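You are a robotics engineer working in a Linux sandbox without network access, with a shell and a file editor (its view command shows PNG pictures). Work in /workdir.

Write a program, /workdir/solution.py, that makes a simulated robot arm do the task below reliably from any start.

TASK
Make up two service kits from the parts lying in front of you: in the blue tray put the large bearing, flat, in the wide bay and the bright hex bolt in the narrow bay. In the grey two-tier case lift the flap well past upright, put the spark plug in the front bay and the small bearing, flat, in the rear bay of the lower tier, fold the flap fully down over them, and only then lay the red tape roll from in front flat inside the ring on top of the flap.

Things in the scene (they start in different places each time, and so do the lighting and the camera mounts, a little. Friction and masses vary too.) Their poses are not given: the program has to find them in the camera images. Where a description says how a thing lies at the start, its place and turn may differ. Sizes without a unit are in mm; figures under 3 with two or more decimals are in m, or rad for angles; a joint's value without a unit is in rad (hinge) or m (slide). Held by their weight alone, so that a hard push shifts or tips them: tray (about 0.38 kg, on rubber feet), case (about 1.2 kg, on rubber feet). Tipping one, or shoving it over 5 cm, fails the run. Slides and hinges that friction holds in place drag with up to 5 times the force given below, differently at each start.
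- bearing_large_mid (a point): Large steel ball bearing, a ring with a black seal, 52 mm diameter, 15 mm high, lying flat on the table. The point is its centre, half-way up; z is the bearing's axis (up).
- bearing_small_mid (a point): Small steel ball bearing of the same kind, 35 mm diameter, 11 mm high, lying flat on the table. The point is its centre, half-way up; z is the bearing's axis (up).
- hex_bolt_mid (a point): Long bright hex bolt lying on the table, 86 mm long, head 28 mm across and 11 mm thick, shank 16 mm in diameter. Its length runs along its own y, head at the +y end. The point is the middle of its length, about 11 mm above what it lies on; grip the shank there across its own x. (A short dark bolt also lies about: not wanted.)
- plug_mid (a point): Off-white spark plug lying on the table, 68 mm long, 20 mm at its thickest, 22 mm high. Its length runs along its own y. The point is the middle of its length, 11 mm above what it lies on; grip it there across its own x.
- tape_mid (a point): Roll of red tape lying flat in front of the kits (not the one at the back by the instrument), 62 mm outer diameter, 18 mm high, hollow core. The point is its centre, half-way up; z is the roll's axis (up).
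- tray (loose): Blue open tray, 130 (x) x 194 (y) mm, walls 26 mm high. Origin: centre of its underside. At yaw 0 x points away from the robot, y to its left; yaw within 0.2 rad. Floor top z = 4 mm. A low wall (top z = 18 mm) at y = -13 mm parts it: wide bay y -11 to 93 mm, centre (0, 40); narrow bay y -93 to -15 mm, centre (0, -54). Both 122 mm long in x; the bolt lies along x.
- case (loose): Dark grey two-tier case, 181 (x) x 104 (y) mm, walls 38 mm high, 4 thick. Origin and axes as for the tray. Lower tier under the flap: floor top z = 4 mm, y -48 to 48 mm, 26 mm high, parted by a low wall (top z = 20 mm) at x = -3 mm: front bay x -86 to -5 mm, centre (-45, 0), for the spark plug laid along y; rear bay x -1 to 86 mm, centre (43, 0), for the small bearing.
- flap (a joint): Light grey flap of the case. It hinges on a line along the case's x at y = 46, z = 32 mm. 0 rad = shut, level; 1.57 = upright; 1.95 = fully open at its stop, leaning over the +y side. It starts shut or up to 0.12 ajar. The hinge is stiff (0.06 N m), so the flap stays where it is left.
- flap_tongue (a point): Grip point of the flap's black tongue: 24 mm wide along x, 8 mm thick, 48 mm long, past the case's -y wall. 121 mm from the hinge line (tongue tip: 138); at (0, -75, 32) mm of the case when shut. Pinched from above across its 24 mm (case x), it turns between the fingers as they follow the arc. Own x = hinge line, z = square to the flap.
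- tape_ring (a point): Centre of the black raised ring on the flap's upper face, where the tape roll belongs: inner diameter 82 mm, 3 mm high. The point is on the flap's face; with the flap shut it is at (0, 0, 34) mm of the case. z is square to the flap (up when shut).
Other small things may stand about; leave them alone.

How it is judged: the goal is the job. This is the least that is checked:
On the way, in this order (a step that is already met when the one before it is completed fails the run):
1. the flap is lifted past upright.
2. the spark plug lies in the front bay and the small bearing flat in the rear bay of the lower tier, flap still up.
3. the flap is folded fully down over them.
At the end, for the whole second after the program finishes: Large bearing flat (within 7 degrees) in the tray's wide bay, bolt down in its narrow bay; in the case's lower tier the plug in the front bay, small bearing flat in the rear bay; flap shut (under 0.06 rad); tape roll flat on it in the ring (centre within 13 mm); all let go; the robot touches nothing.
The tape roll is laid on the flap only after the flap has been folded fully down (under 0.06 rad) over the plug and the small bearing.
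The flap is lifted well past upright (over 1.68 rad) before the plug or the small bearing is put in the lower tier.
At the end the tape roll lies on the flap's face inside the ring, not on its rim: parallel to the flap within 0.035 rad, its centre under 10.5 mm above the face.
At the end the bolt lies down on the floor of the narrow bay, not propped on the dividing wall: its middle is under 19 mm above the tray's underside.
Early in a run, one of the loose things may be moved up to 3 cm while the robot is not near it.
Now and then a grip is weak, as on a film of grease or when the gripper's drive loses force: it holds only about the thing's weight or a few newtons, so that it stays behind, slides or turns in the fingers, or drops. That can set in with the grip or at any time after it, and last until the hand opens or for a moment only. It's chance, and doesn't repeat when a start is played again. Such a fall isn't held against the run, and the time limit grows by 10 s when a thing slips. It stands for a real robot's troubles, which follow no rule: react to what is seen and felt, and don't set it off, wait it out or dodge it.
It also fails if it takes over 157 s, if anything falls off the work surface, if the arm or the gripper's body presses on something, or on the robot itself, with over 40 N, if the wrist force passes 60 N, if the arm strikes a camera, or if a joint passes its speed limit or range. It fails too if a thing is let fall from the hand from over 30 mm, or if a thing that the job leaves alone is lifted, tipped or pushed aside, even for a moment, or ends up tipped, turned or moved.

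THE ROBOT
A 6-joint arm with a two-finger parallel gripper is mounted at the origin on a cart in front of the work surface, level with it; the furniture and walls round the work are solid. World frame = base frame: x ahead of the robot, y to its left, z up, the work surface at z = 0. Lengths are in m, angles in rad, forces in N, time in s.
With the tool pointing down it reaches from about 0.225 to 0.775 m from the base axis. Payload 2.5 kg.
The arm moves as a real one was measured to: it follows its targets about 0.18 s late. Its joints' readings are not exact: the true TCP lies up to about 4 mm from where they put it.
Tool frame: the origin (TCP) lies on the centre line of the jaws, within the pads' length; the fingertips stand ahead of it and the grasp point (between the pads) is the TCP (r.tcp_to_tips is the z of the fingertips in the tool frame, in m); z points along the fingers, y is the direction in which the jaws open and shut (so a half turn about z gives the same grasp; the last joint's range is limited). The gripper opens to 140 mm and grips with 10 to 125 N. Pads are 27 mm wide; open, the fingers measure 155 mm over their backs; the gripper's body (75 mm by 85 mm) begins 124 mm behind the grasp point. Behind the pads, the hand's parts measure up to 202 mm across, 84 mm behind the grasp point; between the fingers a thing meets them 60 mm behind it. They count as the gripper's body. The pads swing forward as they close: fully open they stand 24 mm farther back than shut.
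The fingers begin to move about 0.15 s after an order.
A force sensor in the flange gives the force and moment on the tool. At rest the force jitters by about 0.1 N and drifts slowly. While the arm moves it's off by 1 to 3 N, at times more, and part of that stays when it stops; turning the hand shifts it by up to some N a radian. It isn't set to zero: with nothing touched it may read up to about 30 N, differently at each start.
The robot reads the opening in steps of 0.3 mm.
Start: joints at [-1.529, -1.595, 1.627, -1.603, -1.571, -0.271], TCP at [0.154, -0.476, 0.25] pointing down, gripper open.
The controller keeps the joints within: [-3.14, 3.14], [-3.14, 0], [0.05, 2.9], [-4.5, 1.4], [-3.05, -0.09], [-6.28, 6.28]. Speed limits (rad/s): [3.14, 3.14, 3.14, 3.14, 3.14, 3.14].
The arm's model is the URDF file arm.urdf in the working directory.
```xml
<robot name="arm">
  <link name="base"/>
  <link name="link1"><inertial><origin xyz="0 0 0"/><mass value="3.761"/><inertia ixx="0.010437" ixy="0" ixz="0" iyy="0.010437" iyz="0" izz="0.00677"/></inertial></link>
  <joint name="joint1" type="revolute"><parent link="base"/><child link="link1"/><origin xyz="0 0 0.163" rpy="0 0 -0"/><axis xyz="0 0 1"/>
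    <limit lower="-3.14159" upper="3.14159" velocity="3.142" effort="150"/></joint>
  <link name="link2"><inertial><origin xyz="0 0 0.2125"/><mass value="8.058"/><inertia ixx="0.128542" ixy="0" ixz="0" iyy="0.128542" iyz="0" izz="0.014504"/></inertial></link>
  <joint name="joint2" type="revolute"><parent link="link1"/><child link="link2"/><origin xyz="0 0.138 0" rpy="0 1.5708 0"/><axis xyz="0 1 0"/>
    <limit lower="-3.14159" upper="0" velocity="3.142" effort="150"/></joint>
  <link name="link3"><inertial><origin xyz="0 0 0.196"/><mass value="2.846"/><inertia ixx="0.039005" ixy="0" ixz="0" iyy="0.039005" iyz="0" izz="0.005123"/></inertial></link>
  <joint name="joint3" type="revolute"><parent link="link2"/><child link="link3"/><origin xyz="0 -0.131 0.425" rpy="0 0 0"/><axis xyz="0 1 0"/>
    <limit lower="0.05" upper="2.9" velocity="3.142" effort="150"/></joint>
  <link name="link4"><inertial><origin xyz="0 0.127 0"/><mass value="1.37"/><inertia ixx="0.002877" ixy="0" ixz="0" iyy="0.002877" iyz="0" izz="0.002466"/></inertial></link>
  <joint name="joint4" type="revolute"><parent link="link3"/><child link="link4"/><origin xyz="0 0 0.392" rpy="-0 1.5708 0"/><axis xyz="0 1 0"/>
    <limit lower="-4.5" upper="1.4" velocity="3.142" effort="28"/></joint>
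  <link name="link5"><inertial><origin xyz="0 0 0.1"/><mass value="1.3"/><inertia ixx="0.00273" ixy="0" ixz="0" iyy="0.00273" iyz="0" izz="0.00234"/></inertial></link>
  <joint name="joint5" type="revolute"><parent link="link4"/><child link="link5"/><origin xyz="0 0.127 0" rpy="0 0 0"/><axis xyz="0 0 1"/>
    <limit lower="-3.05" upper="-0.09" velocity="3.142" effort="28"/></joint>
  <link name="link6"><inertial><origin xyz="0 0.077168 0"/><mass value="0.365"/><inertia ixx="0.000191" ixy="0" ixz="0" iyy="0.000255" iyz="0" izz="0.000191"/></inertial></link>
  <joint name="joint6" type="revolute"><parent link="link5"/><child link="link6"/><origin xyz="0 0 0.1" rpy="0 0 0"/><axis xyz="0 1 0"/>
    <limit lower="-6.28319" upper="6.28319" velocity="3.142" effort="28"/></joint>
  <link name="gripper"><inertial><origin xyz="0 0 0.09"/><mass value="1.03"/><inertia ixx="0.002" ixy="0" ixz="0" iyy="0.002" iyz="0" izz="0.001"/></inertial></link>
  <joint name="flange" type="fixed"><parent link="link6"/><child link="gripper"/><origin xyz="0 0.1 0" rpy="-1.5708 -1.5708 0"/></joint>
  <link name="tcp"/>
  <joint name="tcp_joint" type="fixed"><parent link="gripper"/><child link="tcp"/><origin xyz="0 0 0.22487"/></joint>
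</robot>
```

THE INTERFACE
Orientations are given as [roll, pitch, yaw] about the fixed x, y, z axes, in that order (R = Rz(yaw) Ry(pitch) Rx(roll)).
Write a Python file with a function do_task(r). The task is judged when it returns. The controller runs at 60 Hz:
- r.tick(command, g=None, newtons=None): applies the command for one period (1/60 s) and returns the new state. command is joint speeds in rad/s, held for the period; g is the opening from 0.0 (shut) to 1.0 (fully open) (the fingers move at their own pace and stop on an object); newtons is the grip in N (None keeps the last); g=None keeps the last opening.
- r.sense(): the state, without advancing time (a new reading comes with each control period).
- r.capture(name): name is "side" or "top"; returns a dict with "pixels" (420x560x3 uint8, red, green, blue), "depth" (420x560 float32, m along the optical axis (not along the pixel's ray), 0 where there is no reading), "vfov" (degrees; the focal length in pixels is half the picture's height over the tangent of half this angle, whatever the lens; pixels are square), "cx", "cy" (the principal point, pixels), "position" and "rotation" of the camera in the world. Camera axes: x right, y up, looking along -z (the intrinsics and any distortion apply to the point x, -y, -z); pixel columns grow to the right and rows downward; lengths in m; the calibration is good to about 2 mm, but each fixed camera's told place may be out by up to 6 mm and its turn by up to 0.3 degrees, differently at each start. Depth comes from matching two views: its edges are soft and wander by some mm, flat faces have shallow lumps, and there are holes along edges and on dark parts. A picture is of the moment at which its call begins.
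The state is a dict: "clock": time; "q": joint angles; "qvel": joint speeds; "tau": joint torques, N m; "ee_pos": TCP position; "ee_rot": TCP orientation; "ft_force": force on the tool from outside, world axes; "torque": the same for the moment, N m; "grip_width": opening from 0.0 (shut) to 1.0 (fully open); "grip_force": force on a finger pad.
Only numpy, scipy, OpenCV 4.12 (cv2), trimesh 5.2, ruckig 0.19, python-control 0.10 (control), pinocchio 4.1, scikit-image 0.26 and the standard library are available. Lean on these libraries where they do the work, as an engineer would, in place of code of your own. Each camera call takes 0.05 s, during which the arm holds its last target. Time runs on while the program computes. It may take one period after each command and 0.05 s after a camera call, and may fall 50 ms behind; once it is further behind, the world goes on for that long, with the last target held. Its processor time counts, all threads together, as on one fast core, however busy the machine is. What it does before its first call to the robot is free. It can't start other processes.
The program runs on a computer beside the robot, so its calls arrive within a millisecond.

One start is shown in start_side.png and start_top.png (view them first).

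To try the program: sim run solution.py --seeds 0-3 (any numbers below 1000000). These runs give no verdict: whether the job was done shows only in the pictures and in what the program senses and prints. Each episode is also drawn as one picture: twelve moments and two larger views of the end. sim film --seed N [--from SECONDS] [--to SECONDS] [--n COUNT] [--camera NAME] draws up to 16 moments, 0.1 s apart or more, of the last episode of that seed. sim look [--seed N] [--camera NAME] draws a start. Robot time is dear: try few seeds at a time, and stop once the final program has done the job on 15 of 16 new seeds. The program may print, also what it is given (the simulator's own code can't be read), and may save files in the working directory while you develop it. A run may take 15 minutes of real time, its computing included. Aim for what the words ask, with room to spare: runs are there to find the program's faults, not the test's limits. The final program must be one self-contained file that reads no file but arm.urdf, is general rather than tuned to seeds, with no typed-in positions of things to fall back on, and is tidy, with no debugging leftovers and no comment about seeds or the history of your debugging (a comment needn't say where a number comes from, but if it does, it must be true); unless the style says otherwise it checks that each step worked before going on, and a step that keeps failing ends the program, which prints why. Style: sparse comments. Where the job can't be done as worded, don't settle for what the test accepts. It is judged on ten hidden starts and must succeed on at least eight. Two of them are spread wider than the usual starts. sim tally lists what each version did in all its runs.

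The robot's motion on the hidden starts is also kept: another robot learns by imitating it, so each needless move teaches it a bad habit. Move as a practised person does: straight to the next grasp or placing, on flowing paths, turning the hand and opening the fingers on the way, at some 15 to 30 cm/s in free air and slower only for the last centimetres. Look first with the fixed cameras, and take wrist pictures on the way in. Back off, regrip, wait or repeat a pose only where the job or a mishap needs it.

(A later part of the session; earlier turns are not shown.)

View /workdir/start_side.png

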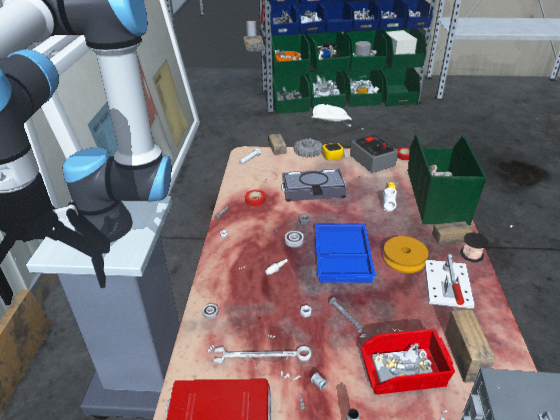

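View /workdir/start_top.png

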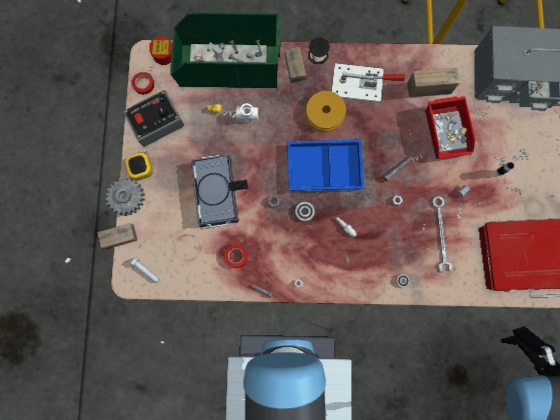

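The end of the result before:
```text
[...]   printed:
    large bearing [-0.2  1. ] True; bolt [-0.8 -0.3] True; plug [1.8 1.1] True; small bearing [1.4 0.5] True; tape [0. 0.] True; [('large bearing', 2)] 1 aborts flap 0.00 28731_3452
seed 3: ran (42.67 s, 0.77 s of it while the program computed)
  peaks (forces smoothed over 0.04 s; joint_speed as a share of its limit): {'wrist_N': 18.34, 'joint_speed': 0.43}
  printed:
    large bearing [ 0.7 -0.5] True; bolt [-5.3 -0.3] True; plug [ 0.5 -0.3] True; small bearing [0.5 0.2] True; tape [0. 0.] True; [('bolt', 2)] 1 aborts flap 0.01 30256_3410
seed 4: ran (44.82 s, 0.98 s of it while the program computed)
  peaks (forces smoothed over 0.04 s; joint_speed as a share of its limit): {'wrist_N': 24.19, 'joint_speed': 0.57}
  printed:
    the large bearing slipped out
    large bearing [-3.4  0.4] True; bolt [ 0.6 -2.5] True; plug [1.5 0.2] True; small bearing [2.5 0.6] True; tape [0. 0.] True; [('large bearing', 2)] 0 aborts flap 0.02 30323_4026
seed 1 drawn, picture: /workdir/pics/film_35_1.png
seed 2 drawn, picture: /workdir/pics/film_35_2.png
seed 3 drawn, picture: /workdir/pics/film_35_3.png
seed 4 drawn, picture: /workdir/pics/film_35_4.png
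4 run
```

```bash
cd /workdir; for t in 30104_4205 28731_3452 30256_3410 30323_4026; do echo "#### $t"; grep -E "==|move|flap|UNC|LOST|find.*False|grip|\] 0\.[0-9]" data/log_$t.txt | grep -vE "trk (top|side) (tray|case)  " ; done | cut -c1-150
```

View /workdir/pics/film_35_4.png

```text
#### 30104_4205
0.10    find tray True [ 656.5 -113.5    0.     5.5] 0.82/1.00 0.49/1.00 0.63/1.00 0.55/1.00 0.29/1.00
0.15    find case True [540.  275.    0.   10.9] 0.76/1.00 0.55/1.00 0.54/1.00 0.51/1.00 0.37/1.00
0.15   flap 0.01 ev 0.93
0.15    find tape True [475.5 120.    0.    0. ] 0.74/1.00 0.62/0.36 0.59/0.37 0.41/1.00 0.42/0.37
0.22    find large bearing True [ 455.  -263.5    0.     0. ] 0.85/1.00 0.32/0.68 0.15/1.00 0.21/1.00 0.17/0.96
0.39    find bolt True [474.  360.5   0.   20.4] 0.64/1.00 0.77/1.00 0.70/1.00 0.63/1.00 0.63/1.00
0.53    find plug True [ 491.5 -141.5    0.     9.1] 0.89/1.00 0.70/1.00 0.69/1.00 0.73/1.00 0.56/1.00
0.53    find small bearing True [486.   44.5   0.    0. ] 0.79/1.00 0.42/1.00 0.49/0.81 0.45/1.00 0.37/1.00
0.62 == pack ('large bearing',)
3.15   move None T 2.4 zmax 250 end [ 455.  -263.5   22.2  -72.1] short 0.0 dF [2.5 2.6 3.1] w 75.9
3.47   grip 50.3 N 19.8
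6.00   move None T 2.5 zmax 79 end [652.1 -72.7  27.7 -72.1] short 0.0 dF [1.7 2.4 7.4] w 50.3
6.12    trk top plug  False  0.14/0.46 [ 4.  -5.  -6.5] 0.50/0.19 [ 11.4 -14.8 -24.7]
6.12    trk side plug  True  0.06/1.00 [ 5.3 -6.   7.9] 0.83/1.00 [ -8.4 -20.2   1.3]
6.17    trk top small bearing  True  0.62/1.00 [0. 0. 0.] 0.62/1.00 [0. 0. 0.]
6.20 == pack ('bolt',)
8.53    trk side bolt  False  0.03/0.78 [ 0.5 -5.  -3.2] 0.21/0.78 [-17.8 -37.5 -17.6]
8.53    trk side large bearing UNC True  0.88/1.00 [-1.  0.  0.]
9.50   move None T 3.2 zmax 83 end [ 476.7  361.2   24.  -159.6] short 0.0 dF [11.   4.1  2.6] w 39.9
9.82   grip 14.2 N 22.3
10.38   move dropped T 3.5 zmax 88 end [ 476.9  360.7   70.7 -159.6] short 41.3 dF [1.7 1.1 4.3] w 0.0
10.80    trk top bolt UNC False  0.00/0.00 [0. 0. 0.]
10.80    trk side bolt UNC False  0.15/0.66 [ 2.  -5.  -1.6] 0.49/0.68 [34.6 17.8  2.7]
10.85 == survey ('bolt',)
12.42   move None T 1.6 zmax 140 end [ 200.   350.   140.  -159.6] short 0.0 dF [1.9 2.3 2.8] w 39.9
12.62    trk top bolt UNC True  0.77/1.00 [ 1.5 -2.5  0.5]
12.62 == pack ('bolt',)
13.95    trk side bolt  False  0.14/0.78 [ 4.5  1.  -4.9] 0.47/0.79 [24.7 14.8  4.9]
14.78   move None T 2.1 zmax 140 end [ 478.2  358.8   24.  -159.1] short 0.0 dF [2.7 2.  2.5] w 34.0
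15.08   grip 14.2 N 22.1
18.60   move None T 3.5 zmax 88 end [ 665.9 -167.2   29.5 -174.2] short 0.0 dF [2.1 3.2 5.5] w 14.2
18.80 == move_flap ('up',)
20.87    trk side bolt UNC True  0.87/1.00 [ 0.  -1.5  0. ]
21.75   move None T 2.9 zmax 82 end [553.3 201.3  38.  -79.4] short 0.0 dF [10.8  5.9  2.1] w 46.0
22.07   grip 23.4 N 14.7
23.88   move None T 1.8 zmax 164 end [523.5 360.5 158.8 -79.4] short 0.0 dF [4.5 5.1 6.3] w 23.4
24.00   flap 1.85 ev 0.89
24.13 == pack ('small bearing',)
26.80   move None T 2.6 zmax 209 end [486.   44.5  22.7 -79.4] short 0.0 dF [1.6 2.6 2.2] w 58.9
27.12   grip 33.0 N 19.4
29.53   move None T 2.4 zmax 88 end [581.2 282.1  28.2 -79.4] short 0.0 dF [1.7 2.1 5.7] w 33.0
29.75 == pack ('plug',)
32.00    trk side small bearing UNC False  0.44/0.53 [-0.5  1.5  0. ] 0.47/0.51 [0.  1.5 0. ]
32.83   move None T 3.0 zmax 83 end [ 486.2 -159.1   23.9    9.7] short 0.0 dF [ 5.1 10.6  2.3] w 43.9
32.95    trk top small bearing UNC True  0.71/1.00 [ 0.  -0.5  0. ]
33.17   grip 17.0 N 21.7
36.37   move None T 3.1 zmax 88 end [495.5 261.8  29.4 -79.4] short 0.0 dF [ 3.8 10.8  4. ] w 17.0
36.58 == move_flap ('down',)
37.67    trk side plug UNC True  0.51/1.00 [ 0.  -5.  -1.3] 0.53/1.00 [ 0.5 -6.4 -0.7]
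38.62   move None T 2.0 zmax 207 end [524.4 352.  153.1 -79.4] short 0.0 dF [1.6 2.4 2.4] w 46.0
38.93   grip 23.4 N 13.3
40.97   move contact T 2.2 zmax 158 end [555.  192.6  30.4 -79.4] short 8.3 dF [ 4.4  4.9 24.2] w 23.4
41.08   flap 0.02 ev 0.24
41.22 == pack ('tape',)
43.15   move None T 1.9 zmax 84 end [475.5 120.5  23.5 -79.4] short 0.0 dF [1.4 1.9 1.7] w 86.1
43.47   grip 60.2 N 19.7
45.55   move None T 2.0 zmax 92 end [538.5 274.   59.  -79.4] short 0.0 dF [2.3 2.2 6. ] w 59.9
45.77 == withdraw ('tape',)
46.55   move None T 0.8 zmax 139 end [538.5 274.  139.  -79.4] short 0.0 dF [1.5 1.9 2. ] w 73.9
46.65    trk top tape UNC False  0.00/0.00 [0. 0. 0.]
46.65    trk side tape UNC True  0.79/1.00 [0.  1.5 0. ]
#### 28731_3452
0.10    find tray True [707.5 132.    0.   10.3] 0.76/1.00 0.48/1.00 0.57/1.00 0.64/1.00 0.57/1.00
0.16    find case True [ 637.5 -121.     0.    -8.6] 0.81/0.95 0.67/0.95 0.56/0.95 0.46/0.95 0.46/0.97
0.16   flap 0.10 ev 0.90
0.16    find tape True [ 426.5 -289.5    0.     0. ] 0.84/1.00 0.73/0.27 0.52/0.36 0.52/0.34 0.62/0.31
0.23    find large bearing True [460.  -60.5   0.    0. ] 0.86/1.00 0.40/0.98 0.30/1.00 0.39/0.97 0.21/0.98
0.44    find bolt True [448.5 134.    0.  228.3] 0.86/1.00 0.79/1.00 0.83/1.00 0.58/1.00 0.59/1.00
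0.62    find plug True [480.5 327.5   0.   54.1] 0.74/1.00 0.63/1.00 0.47/1.00 0.58/1.00 0.57/0.98
0.62    find small bearing True [401.  233.5   0.    0. ] 0.69/1.00 0.53/0.89 0.42/0.90 0.42/0.99 0.47/1.00
0.71 == pack ('large bearing',)
2.94    trk side large bearing  True  0.38/1.00 [ 5.1  5.8 -0.3] 0.79/0.98 [ 9.4 28.1  0. ]
3.14   move moved T 3.0 zmax 250 end [458.7 -62.2  61.  -72.1] short 38.8 dF [1.7 2.2 2.7] w 75.9
3.24 == pack ('large bearing',)
4.58   move None T 1.3 zmax 73 end [469.2 -33.2  22.2 -72.1] short 0.0 dF [1.5 1.6 2. ] w 75.9
4.89   grip 50.0 N 19.6
7.56   move None T 2.6 zmax 79 end [700.8 172.4  27.7 -72.1] short 0.0 dF [2.6 2.7 7.7] w 50.0
7.78 == pack ('bolt',)
9.38    trk side large bearing UNC True  0.81/1.00 [0.5 0.5 0. ]
10.22   move None T 2.4 zmax 75 end [ 445.1  129.8   24.  -132.3] short 0.0 dF [3.4 3.6 2.9] w 39.9
10.54   grip 14.2 N 22.3
13.12   move None T 2.5 zmax 80 end [ 712.3   77.4   29.5 -170.2] short 0.0 dF [3.  1.7 5. ] w 14.2
13.32 == move_flap ('up',)
15.03    trk side bolt UNC False  0.89/0.25 [-2.5  1.5 -4.3]
15.93   move None T 2.5 zmax 95 end [ 623.7 -194.5   48.8  -99.1] short 0.0 dF [3.7 2.6 2.3] w 46.0
16.24   grip 23.4 N 13.3
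18.01   move None T 1.8 zmax 163 end [649.3 -35.1 158.2 -99.1] short 0.0 dF [3.  4.7 8.3] w 23.4
18.12   flap 1.85 ev 0.86
18.12    trk top bolt UNC True  0.85/1.00 [-1.  -1.  -0.5]
18.26 == pack ('plug',)
20.38    trk side plug  True  0.79/1.00 [ 0.3 -0.4  3. ] 0.80/1.00 [ 0.  -0.5  2. ]
21.21   move None T 2.9 zmax 209 end [ 481.3  329.2   23.9 -125.9] short 0.0 dF [3.  3.  3.8] w 43.9
21.32    trk side small bearing  True  0.60/1.00 [-0.6  0.1 -0.3] 0.63/1.00 [-0.5  0.   0. ]
21.54   grip 17.3 N 21.4
25.24   move None T 3.6 zmax 169 end [ 588.8 -108.7   29.4  -99.4] short 0.0 dF [3.2 2.  3.8] w 17.3
25.46 == pack ('small bearing',)
27.69    trk side small bearing  True  0.60/1.00 [-1.1 -0.9 -0.3] 0.59/1.00 [-0.5 -1.   0. ]
27.69    trk side plug UNC True  0.60/1.00 [-1.  -2.  -0.7] 0.61/1.00 [-1.  -1.   0.7]
28.52   move None T 3.0 zmax 114 end [401.  234.   22.7 -99.4] short 0.0 dF [1.8 2.3 2.5] w 58.9
28.84   grip 33.0 N 19.5
32.36   move None T 3.5 zmax 88 end [ 674.4 -127.9   28.2  -99.4] short 0.0 dF [3.2 2.9 5.3] w 33.0
32.58 == move_flap ('down',)
33.67    trk side small bearing UNC True  0.60/0.69 [-0.5  0.   0. ] 0.60/0.69 [-0.5  0.   0. ]
34.62   move None T 2.0 zmax 208 end [ 645.7  -42.3  153.1 -100. ] short 0.0 dF [2.6 1.9 2.9] w 46.0
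34.94   grip 23.4 N 13.4
37.01   move contact T 2.2 zmax 158 end [ 618.3 -202.6   29.3 -100. ] short 7.2 dF [ 5.8  4.8 24. ] w 23.4
37.12   flap 0.00 ev 0.97
37.26 == pack ('tape',)
39.54   move None T 2.2 zmax 81 end [ 426.5 -289.5   23.5 -100. ] short 0.0 dF [2.5 2.2 2.3] w 86.1
39.86   grip 60.2 N 19.9
42.31   move None T 2.4 zmax 91 end [ 630.5 -121.    59.  -100. ] short 0.0 dF [2.1 1.9 5.5] w 60.2
42.51 == withdraw ('tape',)
43.29   move None T 0.8 zmax 139 end [ 630.5 -121.   139.  -100. ] short 0.0 dF [1.7 0.8 2.9] w 73.9
43.39    trk top tape UNC False  0.00/0.00 [0. 0. 0.]
43.39    trk side tape UNC True  0.81/1.00 [0. 0. 0.]
#### 30256_3410
0.10    find tray True [708.  135.    0.    2.1] 0.81/1.00 0.61/1.00 0.63/1.00 0.63/1.00 0.29/1.00
0.15    find case True [ 573.5 -163.     0.     4.6] 0.84/1.00 0.66/1.00 0.63/1.00 0.48/1.00 0.27/1.00
0.15   flap 0.01 ev 0.93
0.15    find tape True [488.  36.   0.   0.] 0.75/1.00 0.50/0.43 0.55/0.35 0.48/0.38 0.41/0.44
0.22    find large bearing True [505.5 -49.    0.    0. ] 0.87/1.00 0.20/0.77 0.27/0.67 0.17/1.00 0.35/0.50
0.38    find bolt True [358.  268.    0.  280.7] 0.81/1.00 0.67/1.00 0.58/1.00 0.61/1.00 0.57/1.00
0.52    find plug True [451.  153.    0.   57.4] 0.86/1.00 0.71/1.00 0.80/1.00 0.62/1.00 0.65/1.00
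0.52    find small bearing True [ 373.5 -254.     0.     0. ] 0.79/1.00 0.48/0.85 0.45/1.00 0.37/0.99 0.52/0.81
0.60 == pack ('large bearing',)
3.80   move None T 3.1 zmax 250 end [505.5 -49.   22.2 -72.1] short 0.0 dF [2.1 2.4 3.5] w 75.9
4.12   grip 50.3 N 19.7
6.75   move None T 2.6 zmax 79 end [707.  176.   27.7 -72.1] short 0.0 dF [2.3 2.4 7.5] w 50.3
6.87    trk top plug  True  -0.01/1.00 [-5.   5.   6.5] 0.89/1.00 [-19.2   1.5   0. ]
6.95 == pack ('bolt',)
8.90    trk side bolt  True  0.52/1.00 [-0.1 -6.  -0.3] 0.54/1.00 [ 1.  -9.4  0. ]
8.90    trk side large bearing UNC True  0.82/1.00 [-1.   1.5  0. ]
9.10   move moved T 2.8 zmax 75 end [361.  262.6  61.7 -79.3] short 37.8 dF [2.6 2.7 2.8] w 39.9
9.20    trk side bolt  True  0.53/1.00 [-0.6  3.5 -0.3] 0.50/1.00 [-1.5  5.   1.6]
9.25 == pack ('bolt',)
9.32    trk side bolt  True  0.52/1.00 [-1.1  2.  -0.3] 0.52/1.00 [-1.  2.  0.]
10.25   move None T 0.9 zmax 62 end [358.9 258.1  24.  -79.9] short 0.0 dF [1.3 1.1 1.6] w 39.9
10.57   grip 14.2 N 22.3
13.55   move None T 2.9 zmax 80 end [715.   81.8  29.5   2.7] short 0.0 dF [4.5 2.5 5.2] w 14.2
13.75 == move_flap ('up',)
15.68    trk side bolt UNC True  0.81/0.54 [-5.  -0.5 -2.7] 0.87/0.52 [-7.9 -1.  -1.1]
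16.58   move None T 2.8 zmax 83 end [ 579.8 -237.7   38.   -85.2] short 0.0 dF [4.9 2.6 2.4] w 46.0
16.88   grip 23.4 N 13.9
18.70   move None T 1.8 zmax 164 end [566.2 -76.3 158.8 -85.2] short 0.0 dF [4.5 3.9 5. ] w 23.4
18.82   flap 1.86 ev 0.87
18.95 == pack ('plug',)
21.43   move None T 2.4 zmax 208 end [ 434.   156.8   23.9 -123.9] short 0.0 dF [2.4 3.7 2.5] w 43.9
21.77   grip 17.0 N 21.7
25.05   move None T 3.2 zmax 169 end [ 528.3 -162.8   29.4  -85.2] short 0.0 dF [2.4 3.1 4.5] w 17.0
25.17    trk side small bearing  True  0.63/1.00 [0.  1.  0.2] 0.61/1.00 [0. 1. 0.]
25.27 == pack ('small bearing',)
26.53    trk side small bearing  True  0.61/1.00 [0.  0.5 0.2] 0.61/1.00 [0.  0.5 0. ]
26.53    trk side plug UNC True  0.67/0.97 [ 0.  -1.   0.7]
27.38   move None T 2.1 zmax 83 end [ 373.5 -254.    22.7  -85.2] short 0.0 dF [2.5 2.3 1.8] w 58.9
27.70   grip 33.0 N 19.4
30.13   move None T 2.4 zmax 88 end [ 616.3 -159.4   28.2  -85.2] short 0.0 dF [2.8 1.7 5.6] w 33.0
30.35 == move_flap ('down',)
31.42    trk side small bearing UNC True  0.63/0.77 [0. 1. 0.] 0.63/0.77 [0. 1. 0.]
32.37   move None T 2.0 zmax 207 end [566.7 -82.8 152.7 -85.2] short 0.0 dF [1.6 1.9 2.3] w 46.0
32.67   grip 23.6 N 12.2
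34.65   move contact T 2.2 zmax 158 end [ 580.4 -245.5   32.   -85.2] short 9.9 dF [ 4.1  3.5 18.9] w 23.6
34.77   flap 0.01 ev 0.91
34.90 == pack ('tape',)
37.48   move None T 2.5 zmax 83 end [ 488.    36.    23.5 -115.2] short 0.0 dF [1.9 2.4 2.1] w 86.1
37.80   grip 59.9 N 19.7
40.10   move None T 2.2 zmax 91 end [ 573.  -163.    59.  -115.2] short 0.0 dF [2.  2.6 6.7] w 59.9
40.32 == withdraw ('tape',)
41.10   move None T 0.8 zmax 139 end [ 573.  -163.   139.  -115.2] short 0.0 dF [2.1 1.7 2.1] w 73.9
41.20    trk top tape UNC False  0.00/0.00 [0. 0. 0.]
41.20    trk side tape UNC True  0.83/1.00 [0.5 1.  0. ]
#### 30323_4026
0.10    find tray True [629.5 211.5   0.    0. ] 0.77/1.00 0.64/1.00 0.49/1.00 0.54/1.00 0.26/1.00
0.15    find case True [597.5 -55.    0.    1.1] 0.79/0.94 0.60/0.93 0.63/0.94 0.48/0.93 0.34/0.96
0.15   flap 0.10 ev 0.91
0.15    find tape True [373. 314.   0.   0.] 0.87/1.00 0.61/0.23 0.33/0.51 0.45/0.41 0.45/0.42
0.23    find large bearing True [ 457.  -133.5    0.     0. ] 0.87/1.00 0.30/1.00 0.32/1.00 0.22/1.00 0.32/1.00
0.47    find bolt True [433.  165.    0.  234.6] 0.84/1.00 0.76/1.00 0.81/1.00 0.62/1.00 0.61/1.00
0.66    find plug True [ 524.  -181.     0.    24.1] 0.83/1.00 0.73/1.00 0.70/1.00 0.64/1.00 0.65/1.00
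0.66    find small bearing True [513.  192.5   0.    0. ] 0.73/1.00 0.44/0.79 0.42/1.00 0.39/1.00 0.35/1.00
0.76 == pack ('large bearing',)
3.61   move None T 2.8 zmax 250 end [ 457.  -133.5   22.2  -92.1] short 0.0 dF [2.3 4.6 2.4] w 75.9
3.92   grip 50.0 N 19.7
4.58   move dropped T 3.0 zmax 94 end [ 459.2 -128.7   80.9  -92.1] short 53.2 dF [1.4 1.7 4.8] w 0.0
4.97    trk top large bearing UNC False  0.00/0.00 [0. 0. 0.]
4.97    trk side large bearing UNC True  0.77/1.00 [0.5 1.  0. ]
5.03 == pack ('large bearing',)
6.11   move None T 1.0 zmax 81 end [ 457.  -133.5   22.2  -92.1] short 0.0 dF [1.1 1.1 2. ] w 75.9
6.42   grip 50.0 N 19.7
9.34   move contact T 3.0 zmax 94 end [629.6 251.9  32.8 -92.1] short 5.1 dF [ 5.8  2.  22.5] w 49.8
9.72   move contact T 0.5 zmax 33 end [629.8 252.   32.7 -92.1] short 5.0 dF [ 7.1  1.9 24.6] w 49.8
9.84    trk top bolt  False  0.87/0.49 [-1.5 -3.   1.6] 0.87/0.49 [-1.5 -3.   1.6]
9.84    trk top small bearing  True  0.59/0.95 [0. 0. 0.] 0.59/0.95 [0. 0. 0.]
9.94 == pack ('bolt',)
11.36    trk side large bearing UNC True  0.80/1.00 [ 1.  -0.5  0. ]
12.21   move None T 2.2 zmax 75 end [ 430.3  160.6   24.  -129.2] short 0.0 dF [2.8 4.8 2. ] w 39.9
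12.53   grip 14.2 N 22.4
14.82   move None T 2.2 zmax 80 end [ 624.8  156.6   29.5 -181.3] short 0.0 dF [4.9 4.5 4.3] w 14.2
15.03 == move_flap ('up',)
16.84    trk side bolt UNC False  0.94/0.12 [-3.5 -1.  -3.2]
17.74   move None T 2.7 zmax 95 end [ 588.7 -113.4   48.8  -89.4] short 0.0 dF [5.5 7.6 2.2] w 46.0
18.04   grip 23.4 N 13.5
19.81   move None T 1.8 zmax 163 end [587.2  48.  158.2 -89.4] short 0.0 dF [6.6 3.4 5.6] w 23.4
19.93   flap 1.86 ev 0.86
19.93    trk top bolt UNC True  0.90/0.93 [ 1.  -2.5  0.5]
20.05 == pack ('small bearing',)
22.22   move None T 2.1 zmax 208 end [513.5 192.5  22.7 -89.4] short 0.0 dF [1.9 2.2 1.9] w 58.9
22.53   grip 33.0 N 19.5
25.52   move None T 2.9 zmax 102 end [631.  -38.6  28.2 -89.4] short 0.0 dF [2.6 2.2 4.4] w 33.0
25.73 == pack ('plug',)
27.22    trk side small bearing UNC True  0.59/0.66 [-1.5  1.   0. ] 0.59/0.69 [-1.5  1.   0. ]
28.05   move None T 2.3 zmax 83 end [ 527.7 -179.4   23.9 -156.5] short 0.0 dF [2.3 6.9 2.1] w 43.9
28.38   grip 17.0 N 21.6
30.90   move None T 2.5 zmax 88 end [542.  -34.6  29.4 -90.6] short 0.0 dF [2.6 5.5 3.7] w 17.0
31.12 == move_flap ('down',)
32.20    trk side plug UNC True  0.69/1.00 [-1.   0.5  0. ]
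33.15   move None T 2.0 zmax 207 end [587.8  41.5 152.7 -90.6] short 0.0 dF [1.9 1.6 2.2] w 46.0
33.45   grip 23.6 N 12.3
35.47   move contact T 2.2 zmax 158 end [ 586.6 -121.9   31.   -90.6] short 8.9 dF [ 5.8  4.1 21.3] w 23.6
35.58   flap 0.02 ev 0.76
35.72 == pack ('tape',)
38.98   move None T 3.2 zmax 84 end [373.5 314.   23.5 -90.6] short 0.0 dF [2.9 1.8 2.4] w 86.1
39.30   grip 59.7 N 19.9
42.30   move None T 3.0 zmax 91 end [585.5 -39.   59.  -90.6] short 0.0 dF [1.9 2.  5.2] w 59.7
42.52 == withdraw ('tape',)
43.30   move None T 0.8 zmax 139 end [585.5 -39.  139.  -90.6] short 0.0 dF [1.8 1.1 2.9] w 73.9
43.40    trk top tape UNC False  0.00/0.00 [0. 0. 0.]
43.40    trk side tape UNC True  0.81/1.00 [-0.5  0.5  0. ]
```

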